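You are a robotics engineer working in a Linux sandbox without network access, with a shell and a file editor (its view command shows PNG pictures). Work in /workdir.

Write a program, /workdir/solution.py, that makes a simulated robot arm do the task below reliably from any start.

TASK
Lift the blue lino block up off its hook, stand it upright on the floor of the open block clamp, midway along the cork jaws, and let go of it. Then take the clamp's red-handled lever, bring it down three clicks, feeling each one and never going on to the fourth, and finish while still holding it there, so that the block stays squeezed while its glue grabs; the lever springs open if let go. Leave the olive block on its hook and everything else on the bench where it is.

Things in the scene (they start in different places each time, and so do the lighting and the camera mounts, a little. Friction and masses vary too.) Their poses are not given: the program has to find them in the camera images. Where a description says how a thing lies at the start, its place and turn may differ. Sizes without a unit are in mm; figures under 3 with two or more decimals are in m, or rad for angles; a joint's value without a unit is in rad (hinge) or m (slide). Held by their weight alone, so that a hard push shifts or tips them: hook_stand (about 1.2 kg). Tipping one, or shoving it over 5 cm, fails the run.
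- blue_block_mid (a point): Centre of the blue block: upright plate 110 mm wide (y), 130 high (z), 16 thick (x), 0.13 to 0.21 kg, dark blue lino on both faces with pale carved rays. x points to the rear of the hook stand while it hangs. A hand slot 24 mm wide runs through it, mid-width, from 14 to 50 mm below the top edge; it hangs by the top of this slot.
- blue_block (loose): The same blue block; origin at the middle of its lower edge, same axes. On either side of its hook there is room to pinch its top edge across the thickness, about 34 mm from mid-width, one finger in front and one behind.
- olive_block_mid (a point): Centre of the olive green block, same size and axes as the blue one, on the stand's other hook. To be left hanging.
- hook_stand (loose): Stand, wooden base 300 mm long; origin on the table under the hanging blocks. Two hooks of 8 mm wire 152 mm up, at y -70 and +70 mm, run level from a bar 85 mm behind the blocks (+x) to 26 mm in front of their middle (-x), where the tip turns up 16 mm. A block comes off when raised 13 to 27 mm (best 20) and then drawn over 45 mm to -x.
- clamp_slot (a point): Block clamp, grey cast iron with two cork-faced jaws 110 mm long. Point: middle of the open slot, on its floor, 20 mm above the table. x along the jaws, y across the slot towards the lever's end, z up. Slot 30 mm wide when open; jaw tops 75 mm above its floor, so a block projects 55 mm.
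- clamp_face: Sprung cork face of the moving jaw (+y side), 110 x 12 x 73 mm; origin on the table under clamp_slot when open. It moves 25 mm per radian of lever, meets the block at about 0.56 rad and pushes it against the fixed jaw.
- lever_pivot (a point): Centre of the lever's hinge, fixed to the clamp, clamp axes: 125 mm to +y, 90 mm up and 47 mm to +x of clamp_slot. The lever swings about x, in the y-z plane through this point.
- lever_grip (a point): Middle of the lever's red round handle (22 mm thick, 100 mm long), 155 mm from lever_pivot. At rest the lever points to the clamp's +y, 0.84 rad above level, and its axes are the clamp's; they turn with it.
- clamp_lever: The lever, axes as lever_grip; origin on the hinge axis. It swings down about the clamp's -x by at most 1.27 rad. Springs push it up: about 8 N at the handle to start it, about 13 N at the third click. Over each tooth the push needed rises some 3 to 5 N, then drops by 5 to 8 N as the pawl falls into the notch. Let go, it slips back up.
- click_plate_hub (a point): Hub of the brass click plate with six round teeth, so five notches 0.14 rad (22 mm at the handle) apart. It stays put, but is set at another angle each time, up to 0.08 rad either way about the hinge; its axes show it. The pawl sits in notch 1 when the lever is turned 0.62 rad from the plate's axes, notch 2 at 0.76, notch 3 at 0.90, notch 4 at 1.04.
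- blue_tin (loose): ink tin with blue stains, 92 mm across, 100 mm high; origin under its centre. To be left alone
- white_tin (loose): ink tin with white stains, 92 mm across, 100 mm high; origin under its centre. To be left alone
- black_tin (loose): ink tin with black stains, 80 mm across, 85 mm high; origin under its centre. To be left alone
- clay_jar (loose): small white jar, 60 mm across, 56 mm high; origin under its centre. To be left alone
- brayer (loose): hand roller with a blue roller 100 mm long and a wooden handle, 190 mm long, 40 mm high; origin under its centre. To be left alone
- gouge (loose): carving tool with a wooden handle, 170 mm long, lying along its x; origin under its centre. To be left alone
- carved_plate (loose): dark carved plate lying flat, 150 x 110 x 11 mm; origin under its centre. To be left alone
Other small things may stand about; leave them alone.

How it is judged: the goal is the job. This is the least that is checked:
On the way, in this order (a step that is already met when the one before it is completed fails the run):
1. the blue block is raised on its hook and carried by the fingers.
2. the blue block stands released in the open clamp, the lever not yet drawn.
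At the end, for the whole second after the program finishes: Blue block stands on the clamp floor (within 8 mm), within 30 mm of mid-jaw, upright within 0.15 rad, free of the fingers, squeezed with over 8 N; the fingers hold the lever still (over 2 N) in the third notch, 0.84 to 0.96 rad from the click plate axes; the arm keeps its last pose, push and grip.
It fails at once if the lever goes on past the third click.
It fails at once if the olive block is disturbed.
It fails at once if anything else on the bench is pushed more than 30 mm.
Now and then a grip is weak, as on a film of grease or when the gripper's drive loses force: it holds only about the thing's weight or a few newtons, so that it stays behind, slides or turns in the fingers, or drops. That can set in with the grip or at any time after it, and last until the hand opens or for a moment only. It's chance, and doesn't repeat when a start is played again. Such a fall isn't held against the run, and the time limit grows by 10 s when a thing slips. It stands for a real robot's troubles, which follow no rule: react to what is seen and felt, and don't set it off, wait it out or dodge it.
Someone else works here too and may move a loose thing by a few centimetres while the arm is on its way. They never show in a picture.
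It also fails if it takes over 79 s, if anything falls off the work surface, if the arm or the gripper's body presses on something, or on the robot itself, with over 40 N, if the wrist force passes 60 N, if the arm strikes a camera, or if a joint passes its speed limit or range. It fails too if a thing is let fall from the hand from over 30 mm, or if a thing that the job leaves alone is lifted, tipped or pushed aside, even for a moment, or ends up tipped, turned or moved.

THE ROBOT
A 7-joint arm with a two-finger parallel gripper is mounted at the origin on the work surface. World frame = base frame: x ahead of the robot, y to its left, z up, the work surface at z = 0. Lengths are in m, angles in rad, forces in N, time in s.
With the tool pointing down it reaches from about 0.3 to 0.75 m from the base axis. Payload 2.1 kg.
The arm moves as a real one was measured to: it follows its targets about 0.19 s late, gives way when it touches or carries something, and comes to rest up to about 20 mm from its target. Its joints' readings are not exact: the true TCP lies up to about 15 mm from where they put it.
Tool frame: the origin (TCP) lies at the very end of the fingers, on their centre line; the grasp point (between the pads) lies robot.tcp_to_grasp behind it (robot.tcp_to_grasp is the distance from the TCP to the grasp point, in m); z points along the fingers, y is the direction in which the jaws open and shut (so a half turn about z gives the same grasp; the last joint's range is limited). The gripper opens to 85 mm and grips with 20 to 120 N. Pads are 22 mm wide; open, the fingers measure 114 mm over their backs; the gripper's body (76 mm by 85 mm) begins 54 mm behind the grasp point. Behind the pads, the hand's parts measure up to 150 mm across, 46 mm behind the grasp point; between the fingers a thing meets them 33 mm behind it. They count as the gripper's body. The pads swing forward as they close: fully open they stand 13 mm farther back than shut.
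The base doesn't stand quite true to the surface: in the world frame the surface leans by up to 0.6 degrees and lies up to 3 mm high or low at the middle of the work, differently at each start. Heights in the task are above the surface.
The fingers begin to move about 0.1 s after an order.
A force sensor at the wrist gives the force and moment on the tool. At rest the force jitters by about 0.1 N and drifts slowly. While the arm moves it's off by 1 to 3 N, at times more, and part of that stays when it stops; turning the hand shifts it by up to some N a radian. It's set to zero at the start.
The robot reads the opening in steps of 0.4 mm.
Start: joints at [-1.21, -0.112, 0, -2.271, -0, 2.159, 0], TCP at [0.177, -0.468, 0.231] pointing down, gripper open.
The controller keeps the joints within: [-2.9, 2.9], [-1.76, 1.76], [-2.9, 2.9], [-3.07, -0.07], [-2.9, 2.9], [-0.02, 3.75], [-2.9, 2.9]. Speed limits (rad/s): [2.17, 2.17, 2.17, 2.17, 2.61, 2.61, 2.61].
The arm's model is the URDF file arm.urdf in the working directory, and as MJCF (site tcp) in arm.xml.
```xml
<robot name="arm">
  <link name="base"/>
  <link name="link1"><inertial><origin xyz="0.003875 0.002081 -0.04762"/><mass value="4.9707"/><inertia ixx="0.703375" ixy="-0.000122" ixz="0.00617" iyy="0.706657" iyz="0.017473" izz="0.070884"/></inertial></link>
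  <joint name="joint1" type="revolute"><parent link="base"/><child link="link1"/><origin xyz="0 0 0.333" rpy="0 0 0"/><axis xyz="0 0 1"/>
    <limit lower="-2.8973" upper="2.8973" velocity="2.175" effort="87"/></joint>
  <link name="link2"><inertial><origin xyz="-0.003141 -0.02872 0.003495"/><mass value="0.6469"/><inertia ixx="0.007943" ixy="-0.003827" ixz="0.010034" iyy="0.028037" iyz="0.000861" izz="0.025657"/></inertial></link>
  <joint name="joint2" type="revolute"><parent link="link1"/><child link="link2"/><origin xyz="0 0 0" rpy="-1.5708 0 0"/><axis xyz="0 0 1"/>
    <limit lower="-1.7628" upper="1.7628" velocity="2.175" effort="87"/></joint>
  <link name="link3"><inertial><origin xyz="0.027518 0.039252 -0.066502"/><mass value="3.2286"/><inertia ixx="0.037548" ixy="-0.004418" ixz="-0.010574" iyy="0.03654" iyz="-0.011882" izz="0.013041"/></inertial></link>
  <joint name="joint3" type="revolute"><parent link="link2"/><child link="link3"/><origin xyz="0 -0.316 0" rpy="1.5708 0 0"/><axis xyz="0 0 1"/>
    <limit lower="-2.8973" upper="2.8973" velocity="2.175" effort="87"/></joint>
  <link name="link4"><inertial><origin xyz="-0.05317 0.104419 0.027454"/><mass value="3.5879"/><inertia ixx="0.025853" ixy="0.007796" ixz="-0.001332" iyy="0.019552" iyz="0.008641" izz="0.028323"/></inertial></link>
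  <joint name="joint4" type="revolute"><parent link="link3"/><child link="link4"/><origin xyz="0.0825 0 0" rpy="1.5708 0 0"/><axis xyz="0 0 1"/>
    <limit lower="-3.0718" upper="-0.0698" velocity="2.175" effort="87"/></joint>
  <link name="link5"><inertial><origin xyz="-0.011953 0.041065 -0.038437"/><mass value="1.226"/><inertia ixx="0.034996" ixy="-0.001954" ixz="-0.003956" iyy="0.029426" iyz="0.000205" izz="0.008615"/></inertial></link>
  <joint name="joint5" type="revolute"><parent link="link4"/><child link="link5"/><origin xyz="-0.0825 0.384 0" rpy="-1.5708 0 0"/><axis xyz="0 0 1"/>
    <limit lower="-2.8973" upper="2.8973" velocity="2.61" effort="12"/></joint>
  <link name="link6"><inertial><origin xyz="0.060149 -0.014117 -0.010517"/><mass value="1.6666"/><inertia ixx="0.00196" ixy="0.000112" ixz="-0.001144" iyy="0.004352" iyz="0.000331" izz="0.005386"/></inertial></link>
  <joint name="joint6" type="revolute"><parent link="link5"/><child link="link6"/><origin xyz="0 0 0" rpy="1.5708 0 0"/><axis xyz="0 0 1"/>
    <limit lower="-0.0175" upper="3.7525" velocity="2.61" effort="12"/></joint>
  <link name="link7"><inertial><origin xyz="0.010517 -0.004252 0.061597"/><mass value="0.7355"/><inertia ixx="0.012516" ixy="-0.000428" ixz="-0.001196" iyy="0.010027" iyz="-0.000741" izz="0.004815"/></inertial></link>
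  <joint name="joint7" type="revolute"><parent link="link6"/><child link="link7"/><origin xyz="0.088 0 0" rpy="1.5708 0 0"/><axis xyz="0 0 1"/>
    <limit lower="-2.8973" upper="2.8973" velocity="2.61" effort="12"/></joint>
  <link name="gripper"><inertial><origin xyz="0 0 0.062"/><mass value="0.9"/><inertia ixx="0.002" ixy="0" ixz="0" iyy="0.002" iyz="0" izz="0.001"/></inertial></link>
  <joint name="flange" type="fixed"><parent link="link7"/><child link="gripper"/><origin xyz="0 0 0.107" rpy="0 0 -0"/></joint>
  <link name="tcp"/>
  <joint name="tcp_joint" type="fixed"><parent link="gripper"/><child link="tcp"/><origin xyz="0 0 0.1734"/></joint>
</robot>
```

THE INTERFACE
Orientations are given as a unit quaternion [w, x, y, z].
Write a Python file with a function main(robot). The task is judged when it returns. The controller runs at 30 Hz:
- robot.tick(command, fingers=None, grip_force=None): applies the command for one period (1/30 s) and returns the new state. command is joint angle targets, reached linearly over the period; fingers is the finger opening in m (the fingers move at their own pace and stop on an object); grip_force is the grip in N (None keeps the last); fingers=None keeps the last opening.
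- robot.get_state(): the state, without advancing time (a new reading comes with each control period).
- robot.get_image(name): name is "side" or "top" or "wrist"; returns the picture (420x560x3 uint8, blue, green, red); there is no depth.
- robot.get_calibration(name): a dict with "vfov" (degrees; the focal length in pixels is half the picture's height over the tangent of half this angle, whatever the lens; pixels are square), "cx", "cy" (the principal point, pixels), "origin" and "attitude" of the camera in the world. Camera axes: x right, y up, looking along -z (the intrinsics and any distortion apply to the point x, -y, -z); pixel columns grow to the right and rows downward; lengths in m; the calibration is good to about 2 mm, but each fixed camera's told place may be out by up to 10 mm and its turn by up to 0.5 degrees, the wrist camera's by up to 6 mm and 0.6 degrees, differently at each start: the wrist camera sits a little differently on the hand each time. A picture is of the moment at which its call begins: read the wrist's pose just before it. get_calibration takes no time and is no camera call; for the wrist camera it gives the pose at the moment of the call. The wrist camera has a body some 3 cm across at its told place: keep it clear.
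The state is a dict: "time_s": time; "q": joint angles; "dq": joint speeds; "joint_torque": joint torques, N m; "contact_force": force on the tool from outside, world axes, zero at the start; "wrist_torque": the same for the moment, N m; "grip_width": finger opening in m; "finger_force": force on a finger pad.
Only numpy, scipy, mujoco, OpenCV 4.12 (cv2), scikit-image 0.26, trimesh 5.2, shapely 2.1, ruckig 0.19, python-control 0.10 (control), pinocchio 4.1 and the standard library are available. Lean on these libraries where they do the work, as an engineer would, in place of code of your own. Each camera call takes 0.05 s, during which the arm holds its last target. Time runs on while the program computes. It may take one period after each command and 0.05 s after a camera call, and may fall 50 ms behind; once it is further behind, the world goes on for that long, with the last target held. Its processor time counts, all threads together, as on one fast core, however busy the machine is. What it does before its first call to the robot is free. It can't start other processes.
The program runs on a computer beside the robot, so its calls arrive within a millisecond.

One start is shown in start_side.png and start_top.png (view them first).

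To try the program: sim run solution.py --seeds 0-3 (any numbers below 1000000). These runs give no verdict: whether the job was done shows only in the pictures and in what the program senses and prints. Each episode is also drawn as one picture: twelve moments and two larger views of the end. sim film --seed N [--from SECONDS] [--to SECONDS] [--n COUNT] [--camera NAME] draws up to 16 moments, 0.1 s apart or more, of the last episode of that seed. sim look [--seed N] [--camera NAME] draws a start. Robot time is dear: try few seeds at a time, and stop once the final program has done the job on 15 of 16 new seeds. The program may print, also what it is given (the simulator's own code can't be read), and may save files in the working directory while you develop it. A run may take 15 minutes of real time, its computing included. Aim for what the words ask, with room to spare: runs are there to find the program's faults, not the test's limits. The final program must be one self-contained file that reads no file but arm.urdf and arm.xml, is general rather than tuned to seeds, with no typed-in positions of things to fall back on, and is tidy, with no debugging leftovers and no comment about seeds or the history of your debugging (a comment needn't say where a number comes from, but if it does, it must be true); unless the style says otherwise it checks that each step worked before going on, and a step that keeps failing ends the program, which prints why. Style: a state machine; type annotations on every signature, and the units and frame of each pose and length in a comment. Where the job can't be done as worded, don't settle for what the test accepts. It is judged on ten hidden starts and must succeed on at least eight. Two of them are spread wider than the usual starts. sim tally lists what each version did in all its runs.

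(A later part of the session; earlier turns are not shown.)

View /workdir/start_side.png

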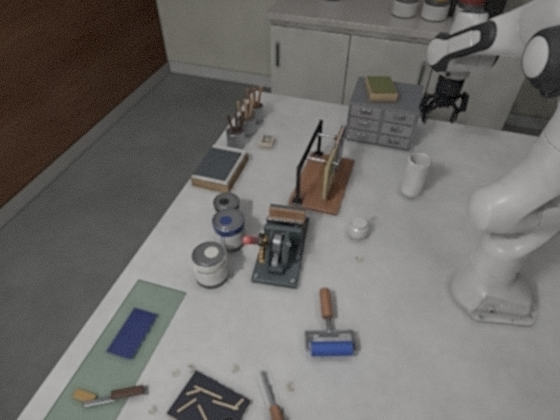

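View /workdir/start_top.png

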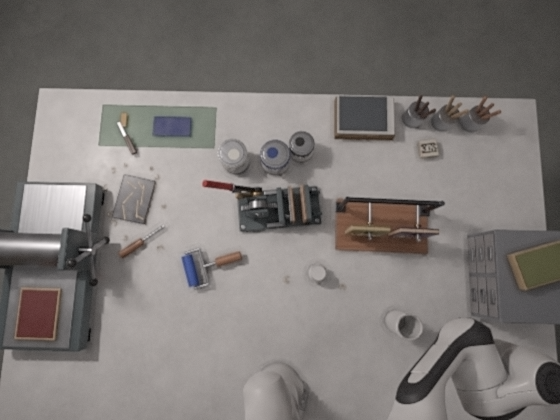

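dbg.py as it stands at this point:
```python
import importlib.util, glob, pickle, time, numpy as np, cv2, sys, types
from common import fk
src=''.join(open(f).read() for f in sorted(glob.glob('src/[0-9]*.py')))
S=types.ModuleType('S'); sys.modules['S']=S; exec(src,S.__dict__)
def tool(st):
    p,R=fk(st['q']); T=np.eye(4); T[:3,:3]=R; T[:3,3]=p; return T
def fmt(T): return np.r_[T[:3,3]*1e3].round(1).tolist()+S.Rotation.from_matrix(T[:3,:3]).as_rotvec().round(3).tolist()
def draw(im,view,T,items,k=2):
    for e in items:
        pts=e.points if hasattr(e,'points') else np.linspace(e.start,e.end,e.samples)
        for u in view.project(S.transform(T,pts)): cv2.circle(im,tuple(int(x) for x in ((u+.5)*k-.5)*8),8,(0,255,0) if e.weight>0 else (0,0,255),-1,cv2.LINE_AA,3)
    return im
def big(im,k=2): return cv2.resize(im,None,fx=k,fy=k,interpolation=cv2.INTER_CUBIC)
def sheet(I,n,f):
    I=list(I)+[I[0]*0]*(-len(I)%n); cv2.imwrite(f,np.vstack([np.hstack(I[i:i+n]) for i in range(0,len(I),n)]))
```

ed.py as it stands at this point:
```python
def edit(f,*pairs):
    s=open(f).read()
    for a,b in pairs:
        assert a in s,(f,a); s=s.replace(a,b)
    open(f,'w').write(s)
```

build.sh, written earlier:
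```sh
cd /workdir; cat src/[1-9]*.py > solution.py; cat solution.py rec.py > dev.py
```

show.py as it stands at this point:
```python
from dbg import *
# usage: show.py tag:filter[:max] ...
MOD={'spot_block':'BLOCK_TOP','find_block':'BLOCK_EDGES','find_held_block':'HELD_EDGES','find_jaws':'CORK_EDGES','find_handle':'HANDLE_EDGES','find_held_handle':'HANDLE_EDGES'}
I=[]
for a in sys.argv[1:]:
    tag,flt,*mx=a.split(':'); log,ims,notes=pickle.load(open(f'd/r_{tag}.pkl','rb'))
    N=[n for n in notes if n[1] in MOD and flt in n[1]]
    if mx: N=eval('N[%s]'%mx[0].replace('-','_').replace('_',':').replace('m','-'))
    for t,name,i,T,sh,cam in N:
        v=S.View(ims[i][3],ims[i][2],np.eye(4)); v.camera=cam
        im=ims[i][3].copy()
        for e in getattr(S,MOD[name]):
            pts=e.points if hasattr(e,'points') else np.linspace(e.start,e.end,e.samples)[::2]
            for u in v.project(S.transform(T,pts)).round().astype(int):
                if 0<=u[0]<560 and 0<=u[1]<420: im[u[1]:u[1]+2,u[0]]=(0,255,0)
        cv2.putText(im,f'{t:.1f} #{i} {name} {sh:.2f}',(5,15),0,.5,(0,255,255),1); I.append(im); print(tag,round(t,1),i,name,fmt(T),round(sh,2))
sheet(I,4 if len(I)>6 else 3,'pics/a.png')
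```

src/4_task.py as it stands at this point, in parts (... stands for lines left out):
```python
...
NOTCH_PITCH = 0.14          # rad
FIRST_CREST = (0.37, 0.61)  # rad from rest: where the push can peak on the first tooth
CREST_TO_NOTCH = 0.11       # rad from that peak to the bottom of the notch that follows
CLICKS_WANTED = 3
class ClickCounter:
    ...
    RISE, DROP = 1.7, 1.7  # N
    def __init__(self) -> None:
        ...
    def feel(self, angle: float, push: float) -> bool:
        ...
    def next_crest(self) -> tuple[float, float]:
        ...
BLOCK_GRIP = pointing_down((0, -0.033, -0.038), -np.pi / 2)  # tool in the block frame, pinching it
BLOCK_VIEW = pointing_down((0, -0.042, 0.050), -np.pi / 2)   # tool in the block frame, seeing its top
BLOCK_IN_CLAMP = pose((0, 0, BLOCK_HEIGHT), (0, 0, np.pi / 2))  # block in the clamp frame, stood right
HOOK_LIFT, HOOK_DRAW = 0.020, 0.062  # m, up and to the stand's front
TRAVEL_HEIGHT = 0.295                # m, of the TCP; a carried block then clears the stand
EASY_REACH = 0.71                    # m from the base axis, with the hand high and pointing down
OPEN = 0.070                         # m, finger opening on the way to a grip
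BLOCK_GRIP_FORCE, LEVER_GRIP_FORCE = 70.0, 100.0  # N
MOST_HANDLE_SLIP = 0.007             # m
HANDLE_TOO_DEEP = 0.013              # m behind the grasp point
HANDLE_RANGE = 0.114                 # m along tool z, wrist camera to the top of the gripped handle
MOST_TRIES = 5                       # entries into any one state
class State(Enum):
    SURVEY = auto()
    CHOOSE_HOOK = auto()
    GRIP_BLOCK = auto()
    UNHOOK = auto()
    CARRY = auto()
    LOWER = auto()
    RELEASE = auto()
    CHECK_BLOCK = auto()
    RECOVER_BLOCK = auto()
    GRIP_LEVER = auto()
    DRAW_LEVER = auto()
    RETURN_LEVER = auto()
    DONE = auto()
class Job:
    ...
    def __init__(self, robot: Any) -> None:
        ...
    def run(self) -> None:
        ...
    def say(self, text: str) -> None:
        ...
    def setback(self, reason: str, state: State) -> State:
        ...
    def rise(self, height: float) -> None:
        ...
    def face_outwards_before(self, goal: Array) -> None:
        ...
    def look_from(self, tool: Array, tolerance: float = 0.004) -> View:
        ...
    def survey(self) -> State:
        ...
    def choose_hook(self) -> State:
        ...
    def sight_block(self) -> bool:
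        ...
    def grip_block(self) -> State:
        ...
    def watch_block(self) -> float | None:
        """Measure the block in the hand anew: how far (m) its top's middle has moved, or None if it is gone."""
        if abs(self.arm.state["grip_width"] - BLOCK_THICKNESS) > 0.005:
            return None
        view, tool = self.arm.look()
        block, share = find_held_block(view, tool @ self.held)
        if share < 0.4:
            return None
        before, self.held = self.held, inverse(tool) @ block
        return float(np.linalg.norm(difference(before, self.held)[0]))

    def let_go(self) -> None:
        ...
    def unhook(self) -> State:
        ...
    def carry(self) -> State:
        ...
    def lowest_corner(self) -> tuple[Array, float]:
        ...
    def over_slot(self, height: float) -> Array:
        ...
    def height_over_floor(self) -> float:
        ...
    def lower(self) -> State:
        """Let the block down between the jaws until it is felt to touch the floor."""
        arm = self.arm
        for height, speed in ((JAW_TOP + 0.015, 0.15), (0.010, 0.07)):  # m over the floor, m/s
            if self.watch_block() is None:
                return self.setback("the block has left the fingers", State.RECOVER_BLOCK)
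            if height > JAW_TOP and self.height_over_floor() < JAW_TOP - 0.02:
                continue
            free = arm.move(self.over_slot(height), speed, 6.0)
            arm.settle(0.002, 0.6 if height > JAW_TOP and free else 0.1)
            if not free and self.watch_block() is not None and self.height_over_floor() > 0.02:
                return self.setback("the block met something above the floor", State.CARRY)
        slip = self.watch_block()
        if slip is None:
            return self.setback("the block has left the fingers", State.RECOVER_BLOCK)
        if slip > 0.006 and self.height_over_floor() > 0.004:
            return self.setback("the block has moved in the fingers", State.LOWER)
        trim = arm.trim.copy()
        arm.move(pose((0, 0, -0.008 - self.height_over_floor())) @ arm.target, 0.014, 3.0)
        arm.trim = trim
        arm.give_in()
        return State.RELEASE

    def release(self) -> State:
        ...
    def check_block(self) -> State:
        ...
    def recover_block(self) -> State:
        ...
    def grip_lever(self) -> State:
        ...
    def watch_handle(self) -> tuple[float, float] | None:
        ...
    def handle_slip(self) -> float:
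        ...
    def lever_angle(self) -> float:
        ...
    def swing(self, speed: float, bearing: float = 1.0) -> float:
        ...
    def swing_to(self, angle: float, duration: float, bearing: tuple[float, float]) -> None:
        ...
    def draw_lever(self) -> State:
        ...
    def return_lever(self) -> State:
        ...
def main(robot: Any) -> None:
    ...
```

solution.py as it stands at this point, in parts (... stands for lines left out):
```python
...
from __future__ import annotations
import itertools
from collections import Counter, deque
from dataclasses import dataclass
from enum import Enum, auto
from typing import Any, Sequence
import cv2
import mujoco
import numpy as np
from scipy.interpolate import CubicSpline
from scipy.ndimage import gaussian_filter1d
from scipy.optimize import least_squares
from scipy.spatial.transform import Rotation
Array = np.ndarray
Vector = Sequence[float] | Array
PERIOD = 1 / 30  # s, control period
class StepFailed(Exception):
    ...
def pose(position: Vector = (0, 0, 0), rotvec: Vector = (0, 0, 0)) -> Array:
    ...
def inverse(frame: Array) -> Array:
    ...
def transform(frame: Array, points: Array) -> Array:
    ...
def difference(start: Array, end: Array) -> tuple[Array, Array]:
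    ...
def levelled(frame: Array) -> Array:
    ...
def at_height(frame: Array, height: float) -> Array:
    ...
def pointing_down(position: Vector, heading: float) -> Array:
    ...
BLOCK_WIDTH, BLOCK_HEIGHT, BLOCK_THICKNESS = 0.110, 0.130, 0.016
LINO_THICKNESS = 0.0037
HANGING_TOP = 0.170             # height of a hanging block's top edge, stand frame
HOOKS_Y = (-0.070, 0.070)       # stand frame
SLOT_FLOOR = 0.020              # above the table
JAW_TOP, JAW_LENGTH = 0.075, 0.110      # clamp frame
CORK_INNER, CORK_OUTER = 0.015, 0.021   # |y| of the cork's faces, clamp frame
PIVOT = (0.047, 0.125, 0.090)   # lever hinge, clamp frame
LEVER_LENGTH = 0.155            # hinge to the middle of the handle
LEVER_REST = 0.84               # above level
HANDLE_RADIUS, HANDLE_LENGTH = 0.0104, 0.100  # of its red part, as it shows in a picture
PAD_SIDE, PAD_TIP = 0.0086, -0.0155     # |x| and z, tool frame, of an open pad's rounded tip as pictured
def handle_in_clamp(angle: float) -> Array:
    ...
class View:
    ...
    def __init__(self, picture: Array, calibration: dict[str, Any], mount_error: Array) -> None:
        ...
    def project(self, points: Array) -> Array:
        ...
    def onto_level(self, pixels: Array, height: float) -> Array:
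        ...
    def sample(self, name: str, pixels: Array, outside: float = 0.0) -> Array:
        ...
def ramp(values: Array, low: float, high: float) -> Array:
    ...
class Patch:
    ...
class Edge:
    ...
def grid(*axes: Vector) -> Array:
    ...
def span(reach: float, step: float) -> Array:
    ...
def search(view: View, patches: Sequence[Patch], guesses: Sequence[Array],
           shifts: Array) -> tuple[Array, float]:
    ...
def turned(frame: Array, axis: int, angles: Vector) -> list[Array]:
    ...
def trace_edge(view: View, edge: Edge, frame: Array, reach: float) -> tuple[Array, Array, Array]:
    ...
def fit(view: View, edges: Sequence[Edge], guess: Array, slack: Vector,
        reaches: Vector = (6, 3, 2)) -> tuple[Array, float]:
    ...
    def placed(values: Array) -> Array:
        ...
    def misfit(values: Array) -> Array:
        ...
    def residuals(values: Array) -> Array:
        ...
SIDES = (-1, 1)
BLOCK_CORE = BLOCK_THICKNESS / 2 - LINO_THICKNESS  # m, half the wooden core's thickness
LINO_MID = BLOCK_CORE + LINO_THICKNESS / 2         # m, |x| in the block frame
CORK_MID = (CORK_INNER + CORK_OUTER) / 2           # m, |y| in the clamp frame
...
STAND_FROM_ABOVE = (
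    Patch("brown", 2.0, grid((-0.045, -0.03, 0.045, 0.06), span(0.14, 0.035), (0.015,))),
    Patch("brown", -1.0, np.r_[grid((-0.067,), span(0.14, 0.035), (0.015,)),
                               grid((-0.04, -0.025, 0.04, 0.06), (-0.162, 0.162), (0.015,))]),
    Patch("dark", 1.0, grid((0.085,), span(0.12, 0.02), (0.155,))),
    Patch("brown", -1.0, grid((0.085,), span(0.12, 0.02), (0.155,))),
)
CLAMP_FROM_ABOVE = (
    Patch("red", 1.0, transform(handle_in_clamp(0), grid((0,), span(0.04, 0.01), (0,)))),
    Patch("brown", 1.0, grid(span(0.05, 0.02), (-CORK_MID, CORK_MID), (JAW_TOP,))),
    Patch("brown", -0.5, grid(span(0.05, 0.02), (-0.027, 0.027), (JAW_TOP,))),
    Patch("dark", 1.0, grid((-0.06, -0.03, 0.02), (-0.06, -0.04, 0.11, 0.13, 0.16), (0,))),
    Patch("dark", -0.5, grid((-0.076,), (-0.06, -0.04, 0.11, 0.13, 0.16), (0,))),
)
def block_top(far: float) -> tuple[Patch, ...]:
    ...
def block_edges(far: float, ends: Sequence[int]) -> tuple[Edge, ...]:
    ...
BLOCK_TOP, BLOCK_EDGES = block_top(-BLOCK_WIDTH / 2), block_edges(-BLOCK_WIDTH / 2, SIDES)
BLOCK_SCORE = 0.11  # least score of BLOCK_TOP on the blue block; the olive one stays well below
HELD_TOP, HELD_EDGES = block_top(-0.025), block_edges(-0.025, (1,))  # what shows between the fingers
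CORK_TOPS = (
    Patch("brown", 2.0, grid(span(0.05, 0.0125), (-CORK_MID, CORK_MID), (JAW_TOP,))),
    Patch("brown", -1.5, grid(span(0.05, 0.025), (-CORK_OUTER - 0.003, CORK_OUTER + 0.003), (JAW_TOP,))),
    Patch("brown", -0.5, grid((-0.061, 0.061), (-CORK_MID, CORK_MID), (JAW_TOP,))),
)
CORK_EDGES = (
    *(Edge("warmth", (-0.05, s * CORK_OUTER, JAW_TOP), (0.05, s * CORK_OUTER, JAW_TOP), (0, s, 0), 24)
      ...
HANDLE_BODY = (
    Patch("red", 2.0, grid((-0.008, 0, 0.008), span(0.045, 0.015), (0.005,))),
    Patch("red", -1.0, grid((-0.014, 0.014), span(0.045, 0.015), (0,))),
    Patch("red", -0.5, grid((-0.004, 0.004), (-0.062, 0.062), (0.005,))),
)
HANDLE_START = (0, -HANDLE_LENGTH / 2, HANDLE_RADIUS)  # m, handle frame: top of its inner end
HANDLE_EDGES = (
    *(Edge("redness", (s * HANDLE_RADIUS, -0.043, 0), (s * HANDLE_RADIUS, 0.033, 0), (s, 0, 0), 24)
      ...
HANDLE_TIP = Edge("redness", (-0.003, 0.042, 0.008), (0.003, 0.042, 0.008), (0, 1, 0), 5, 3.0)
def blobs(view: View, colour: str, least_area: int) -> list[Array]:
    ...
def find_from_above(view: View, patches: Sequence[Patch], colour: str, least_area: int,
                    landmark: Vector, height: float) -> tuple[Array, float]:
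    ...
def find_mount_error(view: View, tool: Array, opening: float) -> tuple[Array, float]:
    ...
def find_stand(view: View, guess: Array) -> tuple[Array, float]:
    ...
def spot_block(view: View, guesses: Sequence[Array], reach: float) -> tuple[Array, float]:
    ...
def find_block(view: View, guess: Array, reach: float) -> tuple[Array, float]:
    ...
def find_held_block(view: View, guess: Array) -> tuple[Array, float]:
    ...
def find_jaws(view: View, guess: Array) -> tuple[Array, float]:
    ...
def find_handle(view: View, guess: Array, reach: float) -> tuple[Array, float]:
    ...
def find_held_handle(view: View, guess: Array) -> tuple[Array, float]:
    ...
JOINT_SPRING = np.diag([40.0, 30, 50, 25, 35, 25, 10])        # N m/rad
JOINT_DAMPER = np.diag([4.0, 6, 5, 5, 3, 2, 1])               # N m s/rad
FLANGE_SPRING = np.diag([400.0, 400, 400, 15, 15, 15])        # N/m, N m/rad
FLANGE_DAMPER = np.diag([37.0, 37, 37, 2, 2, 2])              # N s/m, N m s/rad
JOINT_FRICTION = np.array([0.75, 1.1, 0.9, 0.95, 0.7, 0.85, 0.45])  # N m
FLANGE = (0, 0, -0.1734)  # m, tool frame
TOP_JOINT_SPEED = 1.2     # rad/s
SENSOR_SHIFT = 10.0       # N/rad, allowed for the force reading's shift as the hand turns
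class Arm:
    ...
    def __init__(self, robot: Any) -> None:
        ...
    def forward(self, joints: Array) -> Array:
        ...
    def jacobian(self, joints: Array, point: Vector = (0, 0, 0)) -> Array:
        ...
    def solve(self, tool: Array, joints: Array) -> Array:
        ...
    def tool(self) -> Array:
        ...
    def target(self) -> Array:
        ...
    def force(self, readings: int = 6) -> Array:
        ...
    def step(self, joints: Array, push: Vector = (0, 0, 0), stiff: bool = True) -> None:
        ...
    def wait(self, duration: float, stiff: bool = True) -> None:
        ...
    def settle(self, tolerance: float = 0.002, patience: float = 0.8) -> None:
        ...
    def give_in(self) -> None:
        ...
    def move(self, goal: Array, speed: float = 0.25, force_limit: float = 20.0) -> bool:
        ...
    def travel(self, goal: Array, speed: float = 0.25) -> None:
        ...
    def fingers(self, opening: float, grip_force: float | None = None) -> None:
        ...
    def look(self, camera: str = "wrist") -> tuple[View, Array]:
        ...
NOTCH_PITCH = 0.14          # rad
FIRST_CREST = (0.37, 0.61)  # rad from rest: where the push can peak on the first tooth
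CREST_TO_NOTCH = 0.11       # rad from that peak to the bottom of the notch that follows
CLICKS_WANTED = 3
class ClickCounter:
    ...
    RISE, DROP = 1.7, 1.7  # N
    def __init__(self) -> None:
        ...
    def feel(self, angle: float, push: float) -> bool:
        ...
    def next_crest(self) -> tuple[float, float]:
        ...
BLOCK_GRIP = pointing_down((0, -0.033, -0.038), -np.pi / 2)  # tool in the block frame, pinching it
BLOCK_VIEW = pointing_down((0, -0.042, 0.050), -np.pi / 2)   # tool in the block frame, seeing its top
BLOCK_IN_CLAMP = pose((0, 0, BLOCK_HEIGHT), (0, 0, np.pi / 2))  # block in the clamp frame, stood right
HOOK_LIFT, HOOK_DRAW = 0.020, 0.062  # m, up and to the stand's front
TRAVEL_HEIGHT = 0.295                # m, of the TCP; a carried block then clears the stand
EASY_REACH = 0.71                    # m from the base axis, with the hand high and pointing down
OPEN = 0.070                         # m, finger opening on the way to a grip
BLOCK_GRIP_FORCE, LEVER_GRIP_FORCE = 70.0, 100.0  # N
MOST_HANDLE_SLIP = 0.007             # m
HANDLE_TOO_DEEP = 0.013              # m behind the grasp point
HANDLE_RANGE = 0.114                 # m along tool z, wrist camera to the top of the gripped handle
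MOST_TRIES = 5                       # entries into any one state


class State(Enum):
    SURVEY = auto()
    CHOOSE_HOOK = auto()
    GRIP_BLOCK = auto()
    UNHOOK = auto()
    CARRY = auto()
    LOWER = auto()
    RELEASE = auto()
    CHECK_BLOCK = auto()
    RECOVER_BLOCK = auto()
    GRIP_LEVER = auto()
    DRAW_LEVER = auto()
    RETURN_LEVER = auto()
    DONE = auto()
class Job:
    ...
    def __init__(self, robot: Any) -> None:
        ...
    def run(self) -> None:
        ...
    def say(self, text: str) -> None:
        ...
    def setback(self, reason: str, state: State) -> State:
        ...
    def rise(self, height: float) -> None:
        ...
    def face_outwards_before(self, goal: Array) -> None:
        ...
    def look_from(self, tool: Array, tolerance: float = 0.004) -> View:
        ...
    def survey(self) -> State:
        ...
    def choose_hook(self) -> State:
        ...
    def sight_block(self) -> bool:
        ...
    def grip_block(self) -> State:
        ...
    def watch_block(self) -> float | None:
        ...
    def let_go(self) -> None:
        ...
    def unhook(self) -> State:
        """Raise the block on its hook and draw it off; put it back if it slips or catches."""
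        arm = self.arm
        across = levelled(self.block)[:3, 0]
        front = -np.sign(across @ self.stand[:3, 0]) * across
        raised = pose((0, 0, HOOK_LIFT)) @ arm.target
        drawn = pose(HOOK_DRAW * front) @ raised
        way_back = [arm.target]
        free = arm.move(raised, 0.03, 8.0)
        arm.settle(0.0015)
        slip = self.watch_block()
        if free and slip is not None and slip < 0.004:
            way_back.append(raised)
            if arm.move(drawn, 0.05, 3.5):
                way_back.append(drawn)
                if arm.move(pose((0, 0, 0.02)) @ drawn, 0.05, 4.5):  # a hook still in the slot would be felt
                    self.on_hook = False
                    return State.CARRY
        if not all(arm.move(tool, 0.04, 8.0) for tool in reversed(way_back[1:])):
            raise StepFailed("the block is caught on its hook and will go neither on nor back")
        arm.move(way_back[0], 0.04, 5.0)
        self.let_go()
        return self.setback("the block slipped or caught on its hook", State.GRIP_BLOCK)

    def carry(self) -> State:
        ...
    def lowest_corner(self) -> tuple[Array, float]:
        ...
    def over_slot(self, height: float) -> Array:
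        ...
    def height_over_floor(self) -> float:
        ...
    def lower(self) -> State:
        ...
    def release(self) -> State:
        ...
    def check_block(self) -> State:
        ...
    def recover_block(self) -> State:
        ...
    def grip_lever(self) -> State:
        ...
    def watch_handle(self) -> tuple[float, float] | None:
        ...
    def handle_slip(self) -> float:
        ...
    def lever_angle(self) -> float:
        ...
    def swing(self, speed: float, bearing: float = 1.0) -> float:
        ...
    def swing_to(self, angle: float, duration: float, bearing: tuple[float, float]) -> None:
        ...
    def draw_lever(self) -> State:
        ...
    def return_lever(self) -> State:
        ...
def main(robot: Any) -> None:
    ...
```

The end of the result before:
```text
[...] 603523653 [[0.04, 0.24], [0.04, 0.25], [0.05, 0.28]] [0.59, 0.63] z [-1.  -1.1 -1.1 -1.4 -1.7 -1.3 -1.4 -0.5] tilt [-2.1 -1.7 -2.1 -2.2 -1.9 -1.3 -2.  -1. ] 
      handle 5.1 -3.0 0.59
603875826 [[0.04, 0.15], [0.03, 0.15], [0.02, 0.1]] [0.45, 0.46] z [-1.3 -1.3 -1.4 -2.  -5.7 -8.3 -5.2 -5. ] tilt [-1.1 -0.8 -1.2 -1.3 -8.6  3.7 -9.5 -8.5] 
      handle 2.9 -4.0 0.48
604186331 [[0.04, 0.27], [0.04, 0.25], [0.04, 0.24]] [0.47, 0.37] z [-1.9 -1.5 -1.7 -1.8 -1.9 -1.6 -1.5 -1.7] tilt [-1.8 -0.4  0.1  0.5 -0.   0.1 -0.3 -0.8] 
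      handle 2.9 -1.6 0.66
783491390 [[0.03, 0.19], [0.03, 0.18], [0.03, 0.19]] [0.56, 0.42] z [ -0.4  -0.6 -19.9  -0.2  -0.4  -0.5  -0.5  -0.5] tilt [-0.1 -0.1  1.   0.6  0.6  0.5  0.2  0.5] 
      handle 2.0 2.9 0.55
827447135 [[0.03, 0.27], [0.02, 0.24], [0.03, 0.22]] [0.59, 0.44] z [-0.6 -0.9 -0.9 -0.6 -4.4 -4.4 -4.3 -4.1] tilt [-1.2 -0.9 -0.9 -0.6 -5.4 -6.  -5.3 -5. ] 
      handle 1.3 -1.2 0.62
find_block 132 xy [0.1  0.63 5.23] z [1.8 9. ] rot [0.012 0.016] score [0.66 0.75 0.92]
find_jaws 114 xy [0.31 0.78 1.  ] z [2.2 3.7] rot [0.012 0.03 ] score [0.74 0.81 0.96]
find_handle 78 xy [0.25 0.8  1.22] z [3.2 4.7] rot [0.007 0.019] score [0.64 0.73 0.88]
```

```bash
cd /workdir; python show.py 583207734:held_block:3-6 603875826:held_block:3-6; python - <<'E'
from dbg import *
import matplotlib; matplotlib.use('Agg'); import matplotlib.pyplot as plt
fig,ax=plt.subplots(3,2,figsize=(16,8))
for k,tag in enumerate(('583207734','603875826')):
    log,ims,notes=pickle.load(open(f'd/r_{tag}.pkl','rb')); L=[l[1] for l in log if 5<l[1]['time_s']<16]; t=[s['time_s'] for s in L]
    ax[0,k].plot(t,[s['contact_force'] for s in L]); ax[1,k].plot(t,[s['finger_force'] for s in L]); ax[2,k].plot(t,[s['grip_width'] for s in L]); ax[2,k].set_ylim(.013,.018)
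plt.tight_layout(); plt.savefig('pics/b.png',dpi=80)
E
```

View /workdir/pics/a.png

View /workdir/pics/b.png

```text
583207734 9.0 7 find_held_block [461.1, -287.0, 333.0, 0.037, -0.002, 0.045] 1.0
583207734 10.9 9 find_held_block [429.9, 207.9, 320.9, -0.069, -0.063, 1.442] 0.99
583207734 11.9 11 find_held_block [455.8, 202.6, 273.3, -0.052, -0.05, 1.475] 0.99
603875826 8.3 7 find_held_block [365.1, -335.3, 331.4, -0.017, -0.001, 0.072] 1.0
603875826 10.0 9 find_held_block [501.5, 6.4, 326.1, -0.052, -0.053, 1.679] 1.0
603875826 11.0 11 find_held_block [518.3, -7.6, 268.0, 0.01, 0.017, 1.728] 1.0
```

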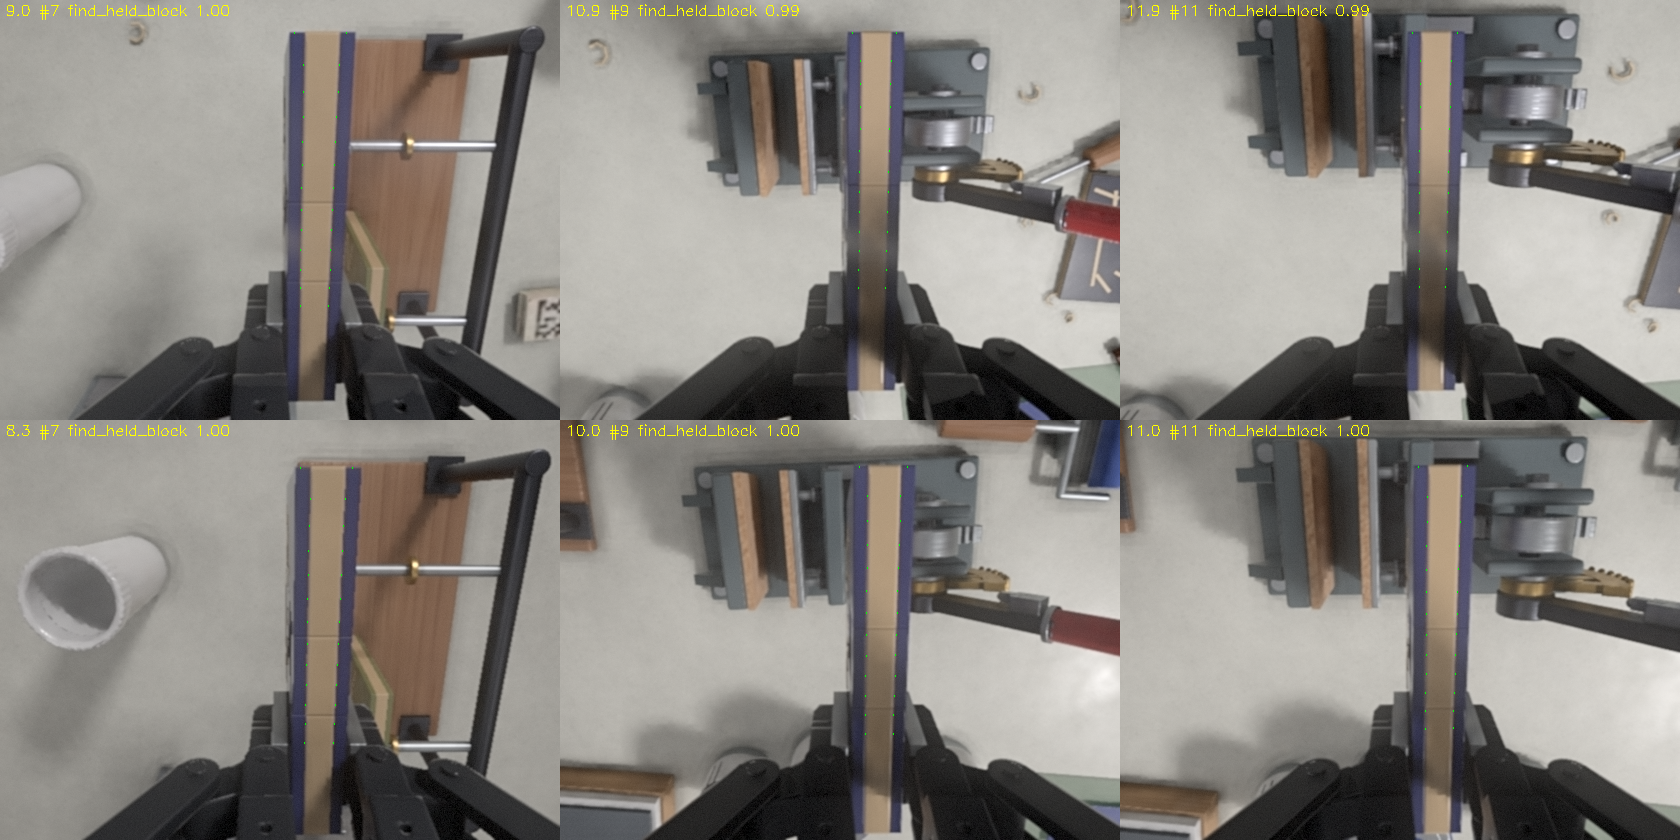

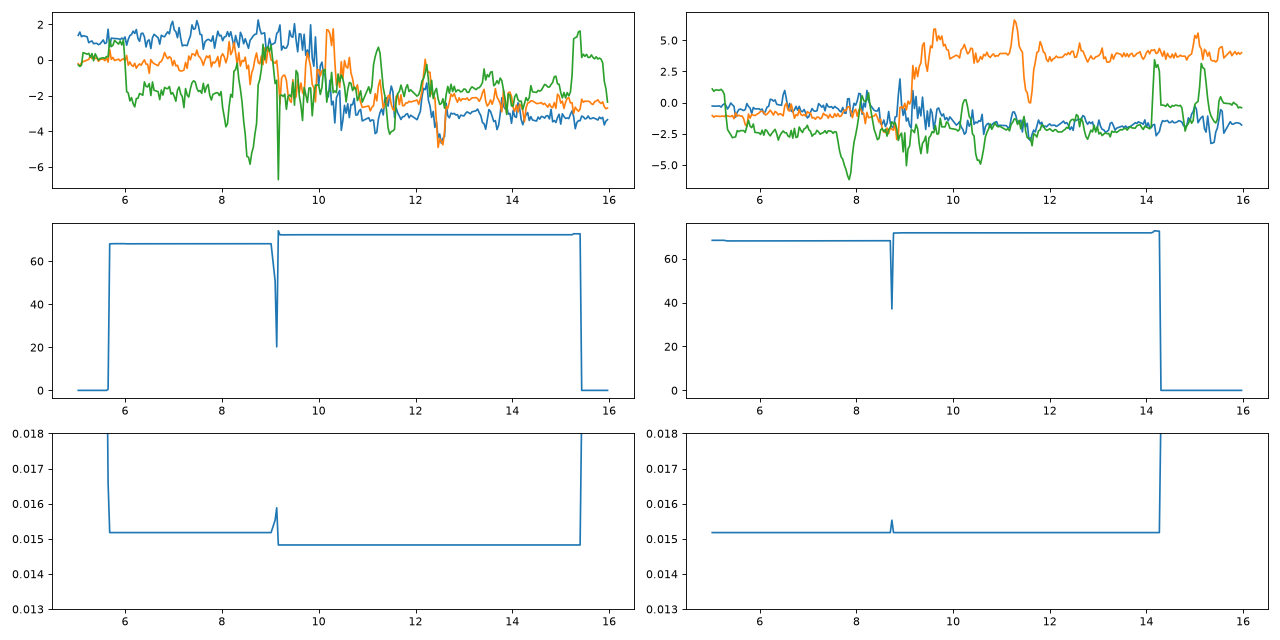

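```bash
cd /workdir; python - <<'E'
from ed import edit
edit('src/4_task.py',('''        return float(np.linalg.norm(difference(before, self.held)[0]))
''','''        slip = float(np.linalg.norm(difference(before, self.held)[0]))
        if slip > MOST_BLOCK_SLIP:
            self.say(f"  the block has slipped {1e3 * slip:.0f} mm in the fingers")
        return slip
'''),("slip is not None and slip < 0.004","slip is not None and slip < MOST_BLOCK_SLIP"),("slip > 0.006 and","slip > MOST_BLOCK_SLIP and"),
("MOST_HANDLE_SLIP = 0.007             # m\n","MOST_BLOCK_SLIP, MOST_HANDLE_SLIP = 0.004, 0.007  # m, between the fingers\n"))
E
sh build.sh; python -m pyflakes solution.py; awk 'length>120{print FNR}' solution.py; md5sum solution.py
sim run solution.py --seeds 200-207 > o1.txt; grep -vE ' s  [A-Z_]+$|printed|drawn' o1.txt
```

```text
8f47f6ebb803a46115093f6d54fcdddd  solution.py
seed 200: ran (31.12 s, 0.28 s of it while the program computed)
  peaks (forces smoothed over 0.04 s; joint_speed as a share of its limit): {'wrist_N': 15.41, 'joint_speed': 0.44}
     17.2 s    block -3 mm from mid-jaw, its top 2 mm from due height
     26.0 s    click 1, over the tooth at 0.416 rad
     27.2 s    click 2, over the tooth at 0.550 rad
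     28.4 s    click 3, over the tooth at 0.681 rad
     29.8 s    resting -0.004 rad from the notch
     29.8 s  done: holding the lever in its third notch
seed 201: ran (39.38 s, 0.24 s of it while the program computed)
  peaks (forces smoothed over 0.04 s; joint_speed as a share of its limit): {'wrist_N': 15.77, 'joint_speed': 0.45}
      4.0 s    the block is not where it was
      7.4 s    the block is not where it was
     25.1 s    block -1 mm from mid-jaw, its top 1 mm from due height
     34.2 s    click 1, over the tooth at 0.440 rad
     35.5 s    click 2, over the tooth at 0.573 rad
     36.7 s    click 3, over the tooth at 0.707 rad
     38.0 s    resting 0.000 rad from the notch
     38.0 s  done: holding the lever in its third notch
seed 202: ran (32.32 s, 0.32 s of it while the program computed)
  peaks (forces smoothed over 0.04 s; joint_speed as a share of its limit): {'wrist_N': 14.96, 'joint_speed': 0.48}
     17.3 s    block 0 mm from mid-jaw, its top 1 mm from due height
     27.1 s    click 1, over the tooth at 0.486 rad
     28.4 s    click 2, over the tooth at 0.618 rad
     29.6 s    click 3, over the tooth at 0.756 rad
     31.0 s    resting -0.001 rad from the notch
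     31.0 s  done: holding the lever in its third notch
seed 203: ran (33.72 s, 0.12 s of it while the program computed)
  peaks (forces smoothed over 0.04 s; joint_speed as a share of its limit): {'wrist_N': 16.18, 'joint_speed': 0.46}
     18.3 s    block -1 mm from mid-jaw, its top 0 mm from due height
     28.5 s    click 1, over the tooth at 0.557 rad
     29.8 s    click 2, over the tooth at 0.691 rad
     31.0 s    click 3, over the tooth at 0.829 rad
     32.4 s    resting -0.003 rad from the notch
     32.4 s  done: holding the lever in its third notch
seed 204: ran (31.02 s, 0.23 s of it while the program computed)
  peaks (forces smoothed over 0.04 s; joint_speed as a share of its limit): {'wrist_N': 15.89, 'joint_speed': 0.45}
     16.8 s    block -1 mm from mid-jaw, its top 1 mm from due height
     25.9 s    click 1, over the tooth at 0.433 rad
     27.0 s    click 2, over the tooth at 0.564 rad
     28.3 s    click 3, over the tooth at 0.701 rad
     29.7 s    resting -0.003 rad from the notch
     29.7 s  done: holding the lever in its third notch
seed 205: ran (42.03 s, 0.32 s of it while the program computed)
  peaks (forces smoothed over 0.04 s; joint_speed as a share of its limit): {'wrist_N': 4.16, 'joint_speed': 0.39}
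     18.1 s    block -1 mm from mid-jaw, its top -9 mm from due height
     18.1 s    the block does not stand right
     23.9 s    block -1 mm from mid-jaw, its top -8 mm from due height
     23.9 s    the block does not stand right
     29.1 s    block -5 mm from mid-jaw, its top -8 mm from due height
     29.1 s    the block does not stand right
     35.0 s    block -1 mm from mid-jaw, its top -8 mm from due height
     35.0 s    the block does not stand right
     40.7 s    block -1 mm from mid-jaw, its top -8 mm from due height
     40.7 s    the block does not stand right
    gave up: GRIP_BLOCK did not work in 5 tries
seed 206: ran (31.25 s, 0.07 s of it while the program computed)
  peaks (forces smoothed over 0.04 s; joint_speed as a share of its limit): {'wrist_N': 16.66, 'joint_speed': 0.44}
     16.8 s    block -6 mm from mid-jaw, its top 0 mm from due height
     26.1 s    click 1, over the tooth at 0.494 rad
     27.4 s    click 2, over the tooth at 0.625 rad
     28.6 s    click 3, over the tooth at 0.759 rad
     29.9 s    resting -0.001 rad from the notch
     29.9 s  done: holding the lever in its third notch
seed 207: ran (30.97 s, 0.15 s of it while the program computed)
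  peaks (forces smoothed over 0.04 s; joint_speed as a share of its limit): {'wrist_N': 15.38, 'joint_speed': 0.53}
     16.1 s    block -4 mm from mid-jaw, its top 1 mm from due height
     25.7 s    click 1, over the tooth at 0.461 rad
     27.0 s    click 2, over the tooth at 0.590 rad
     28.3 s    click 3, over the tooth at 0.727 rad
     29.6 s    resting -0.000 rad from the notch
     29.6 s  done: holding the lever in its third notch
8 run
```

```bash
cd /workdir; sed 's/^MOST_TRIES = 5/MOST_TRIES = 2/' dev.py > dev_a.py; sim run dev_a.py --seeds 201,205 > o.txt; cat o.txt; set -- $(grep tag o.txt | awk '{print $2}'); python show.py $1:spot:0-3 $1:find_block:0-2 $2:find_block:0-2 $2:jaws:0-2 $2:held:5-8
```

View /workdir/pics/a.png

```text
seed 201: ran (8.56 s, 0.09 s of it while the program computed)
  peaks (forces smoothed over 0.04 s; joint_speed as a share of its limit): {'wrist_N': 2.75, 'joint_speed': 0.42}
  printed:
      0.0 s  SURVEY
      0.1 s  CHOOSE_HOOK
      2.7 s  GRIP_BLOCK
      3.9 s    the block is not where it was
      3.9 s  CHOOSE_HOOK
      5.9 s  GRIP_BLOCK
      7.2 s    the block is not where it was
    gave up: CHOOSE_HOOK did not work in 2 tries
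    tag 834674676
seed 205: ran (25.64 s, 0.38 s of it while the program computed)
  peaks (forces smoothed over 0.04 s; joint_speed as a share of its limit): {'wrist_N': 4.16, 'joint_speed': 0.39}
  printed:
      0.0 s  SURVEY
      0.1 s  CHOOSE_HOOK
      3.7 s  GRIP_BLOCK
      6.7 s  UNHOOK
      9.2 s  CARRY
     13.2 s  LOWER
     16.9 s  RELEASE
     18.0 s  CHECK_BLOCK
     18.4 s    block -0 mm from mid-jaw, its top -8 mm from due height
     18.4 s    the block does not stand right
     18.4 s  GRIP_BLOCK
     20.9 s  LOWER
     22.8 s  RELEASE
     23.8 s  CHECK_BLOCK
     24.2 s    block -1 mm from mid-jaw, its top -8 mm from due height
     24.2 s    the block does not stand right
    gave up: GRIP_BLOCK did not work in 2 tries
    tag 851631998
seed 201 drawn, picture: /workdir/pics/film_50_201.png
seed 205 drawn, picture: /workdir/pics/film_50_205.png
2 run
834674676 2.7 2 spot_block [520.3, -456.0, 170.0, 0.0, 0.0, -0.103] 0.2
834674676 2.7 2 spot_block [532.9, -338.8, 166.0, 0.0, 0.0, -0.103] 0.03
834674676 3.9 3 spot_block [518.0, -463.9, 162.0, 0.0, 0.0, -0.083] 0.38
834674676 3.9 3 find_block [517.8, -463.9, 175.2, 0.001, -0.0, -0.1] 0.29
834674676 7.2 5 find_block [517.6, -465.9, 174.9, 0.001, -0.0, -0.101] 0.29
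851631998 4.7 3 find_block [582.1, -347.7, 177.3, 0.006, -0.001, -0.354] 1.0
851631998 18.4 14 find_block [490.2, 28.0, 155.3, 0.004, 0.005, 1.675] 1.0
851631998 12.2 8 find_jaws [492.3, 26.3, 28.4, -0.0, 0.0, 0.113] 1.0
851631998 13.2 10 find_jaws [489.8, 28.1, 33.5, -0.0, -0.0, 0.113] 0.67
851631998 13.3 11 find_held_block [510.7, 82.9, 269.7, -0.011, -0.014, 1.685] 1.0
851631998 14.5 12 find_held_block [487.0, 28.2, 254.2, -0.002, -0.002, 1.69] 1.0
851631998 15.8 13 find_held_block [489.7, 28.0, 175.9, -0.006, -0.003, 1.683] 1.0
```

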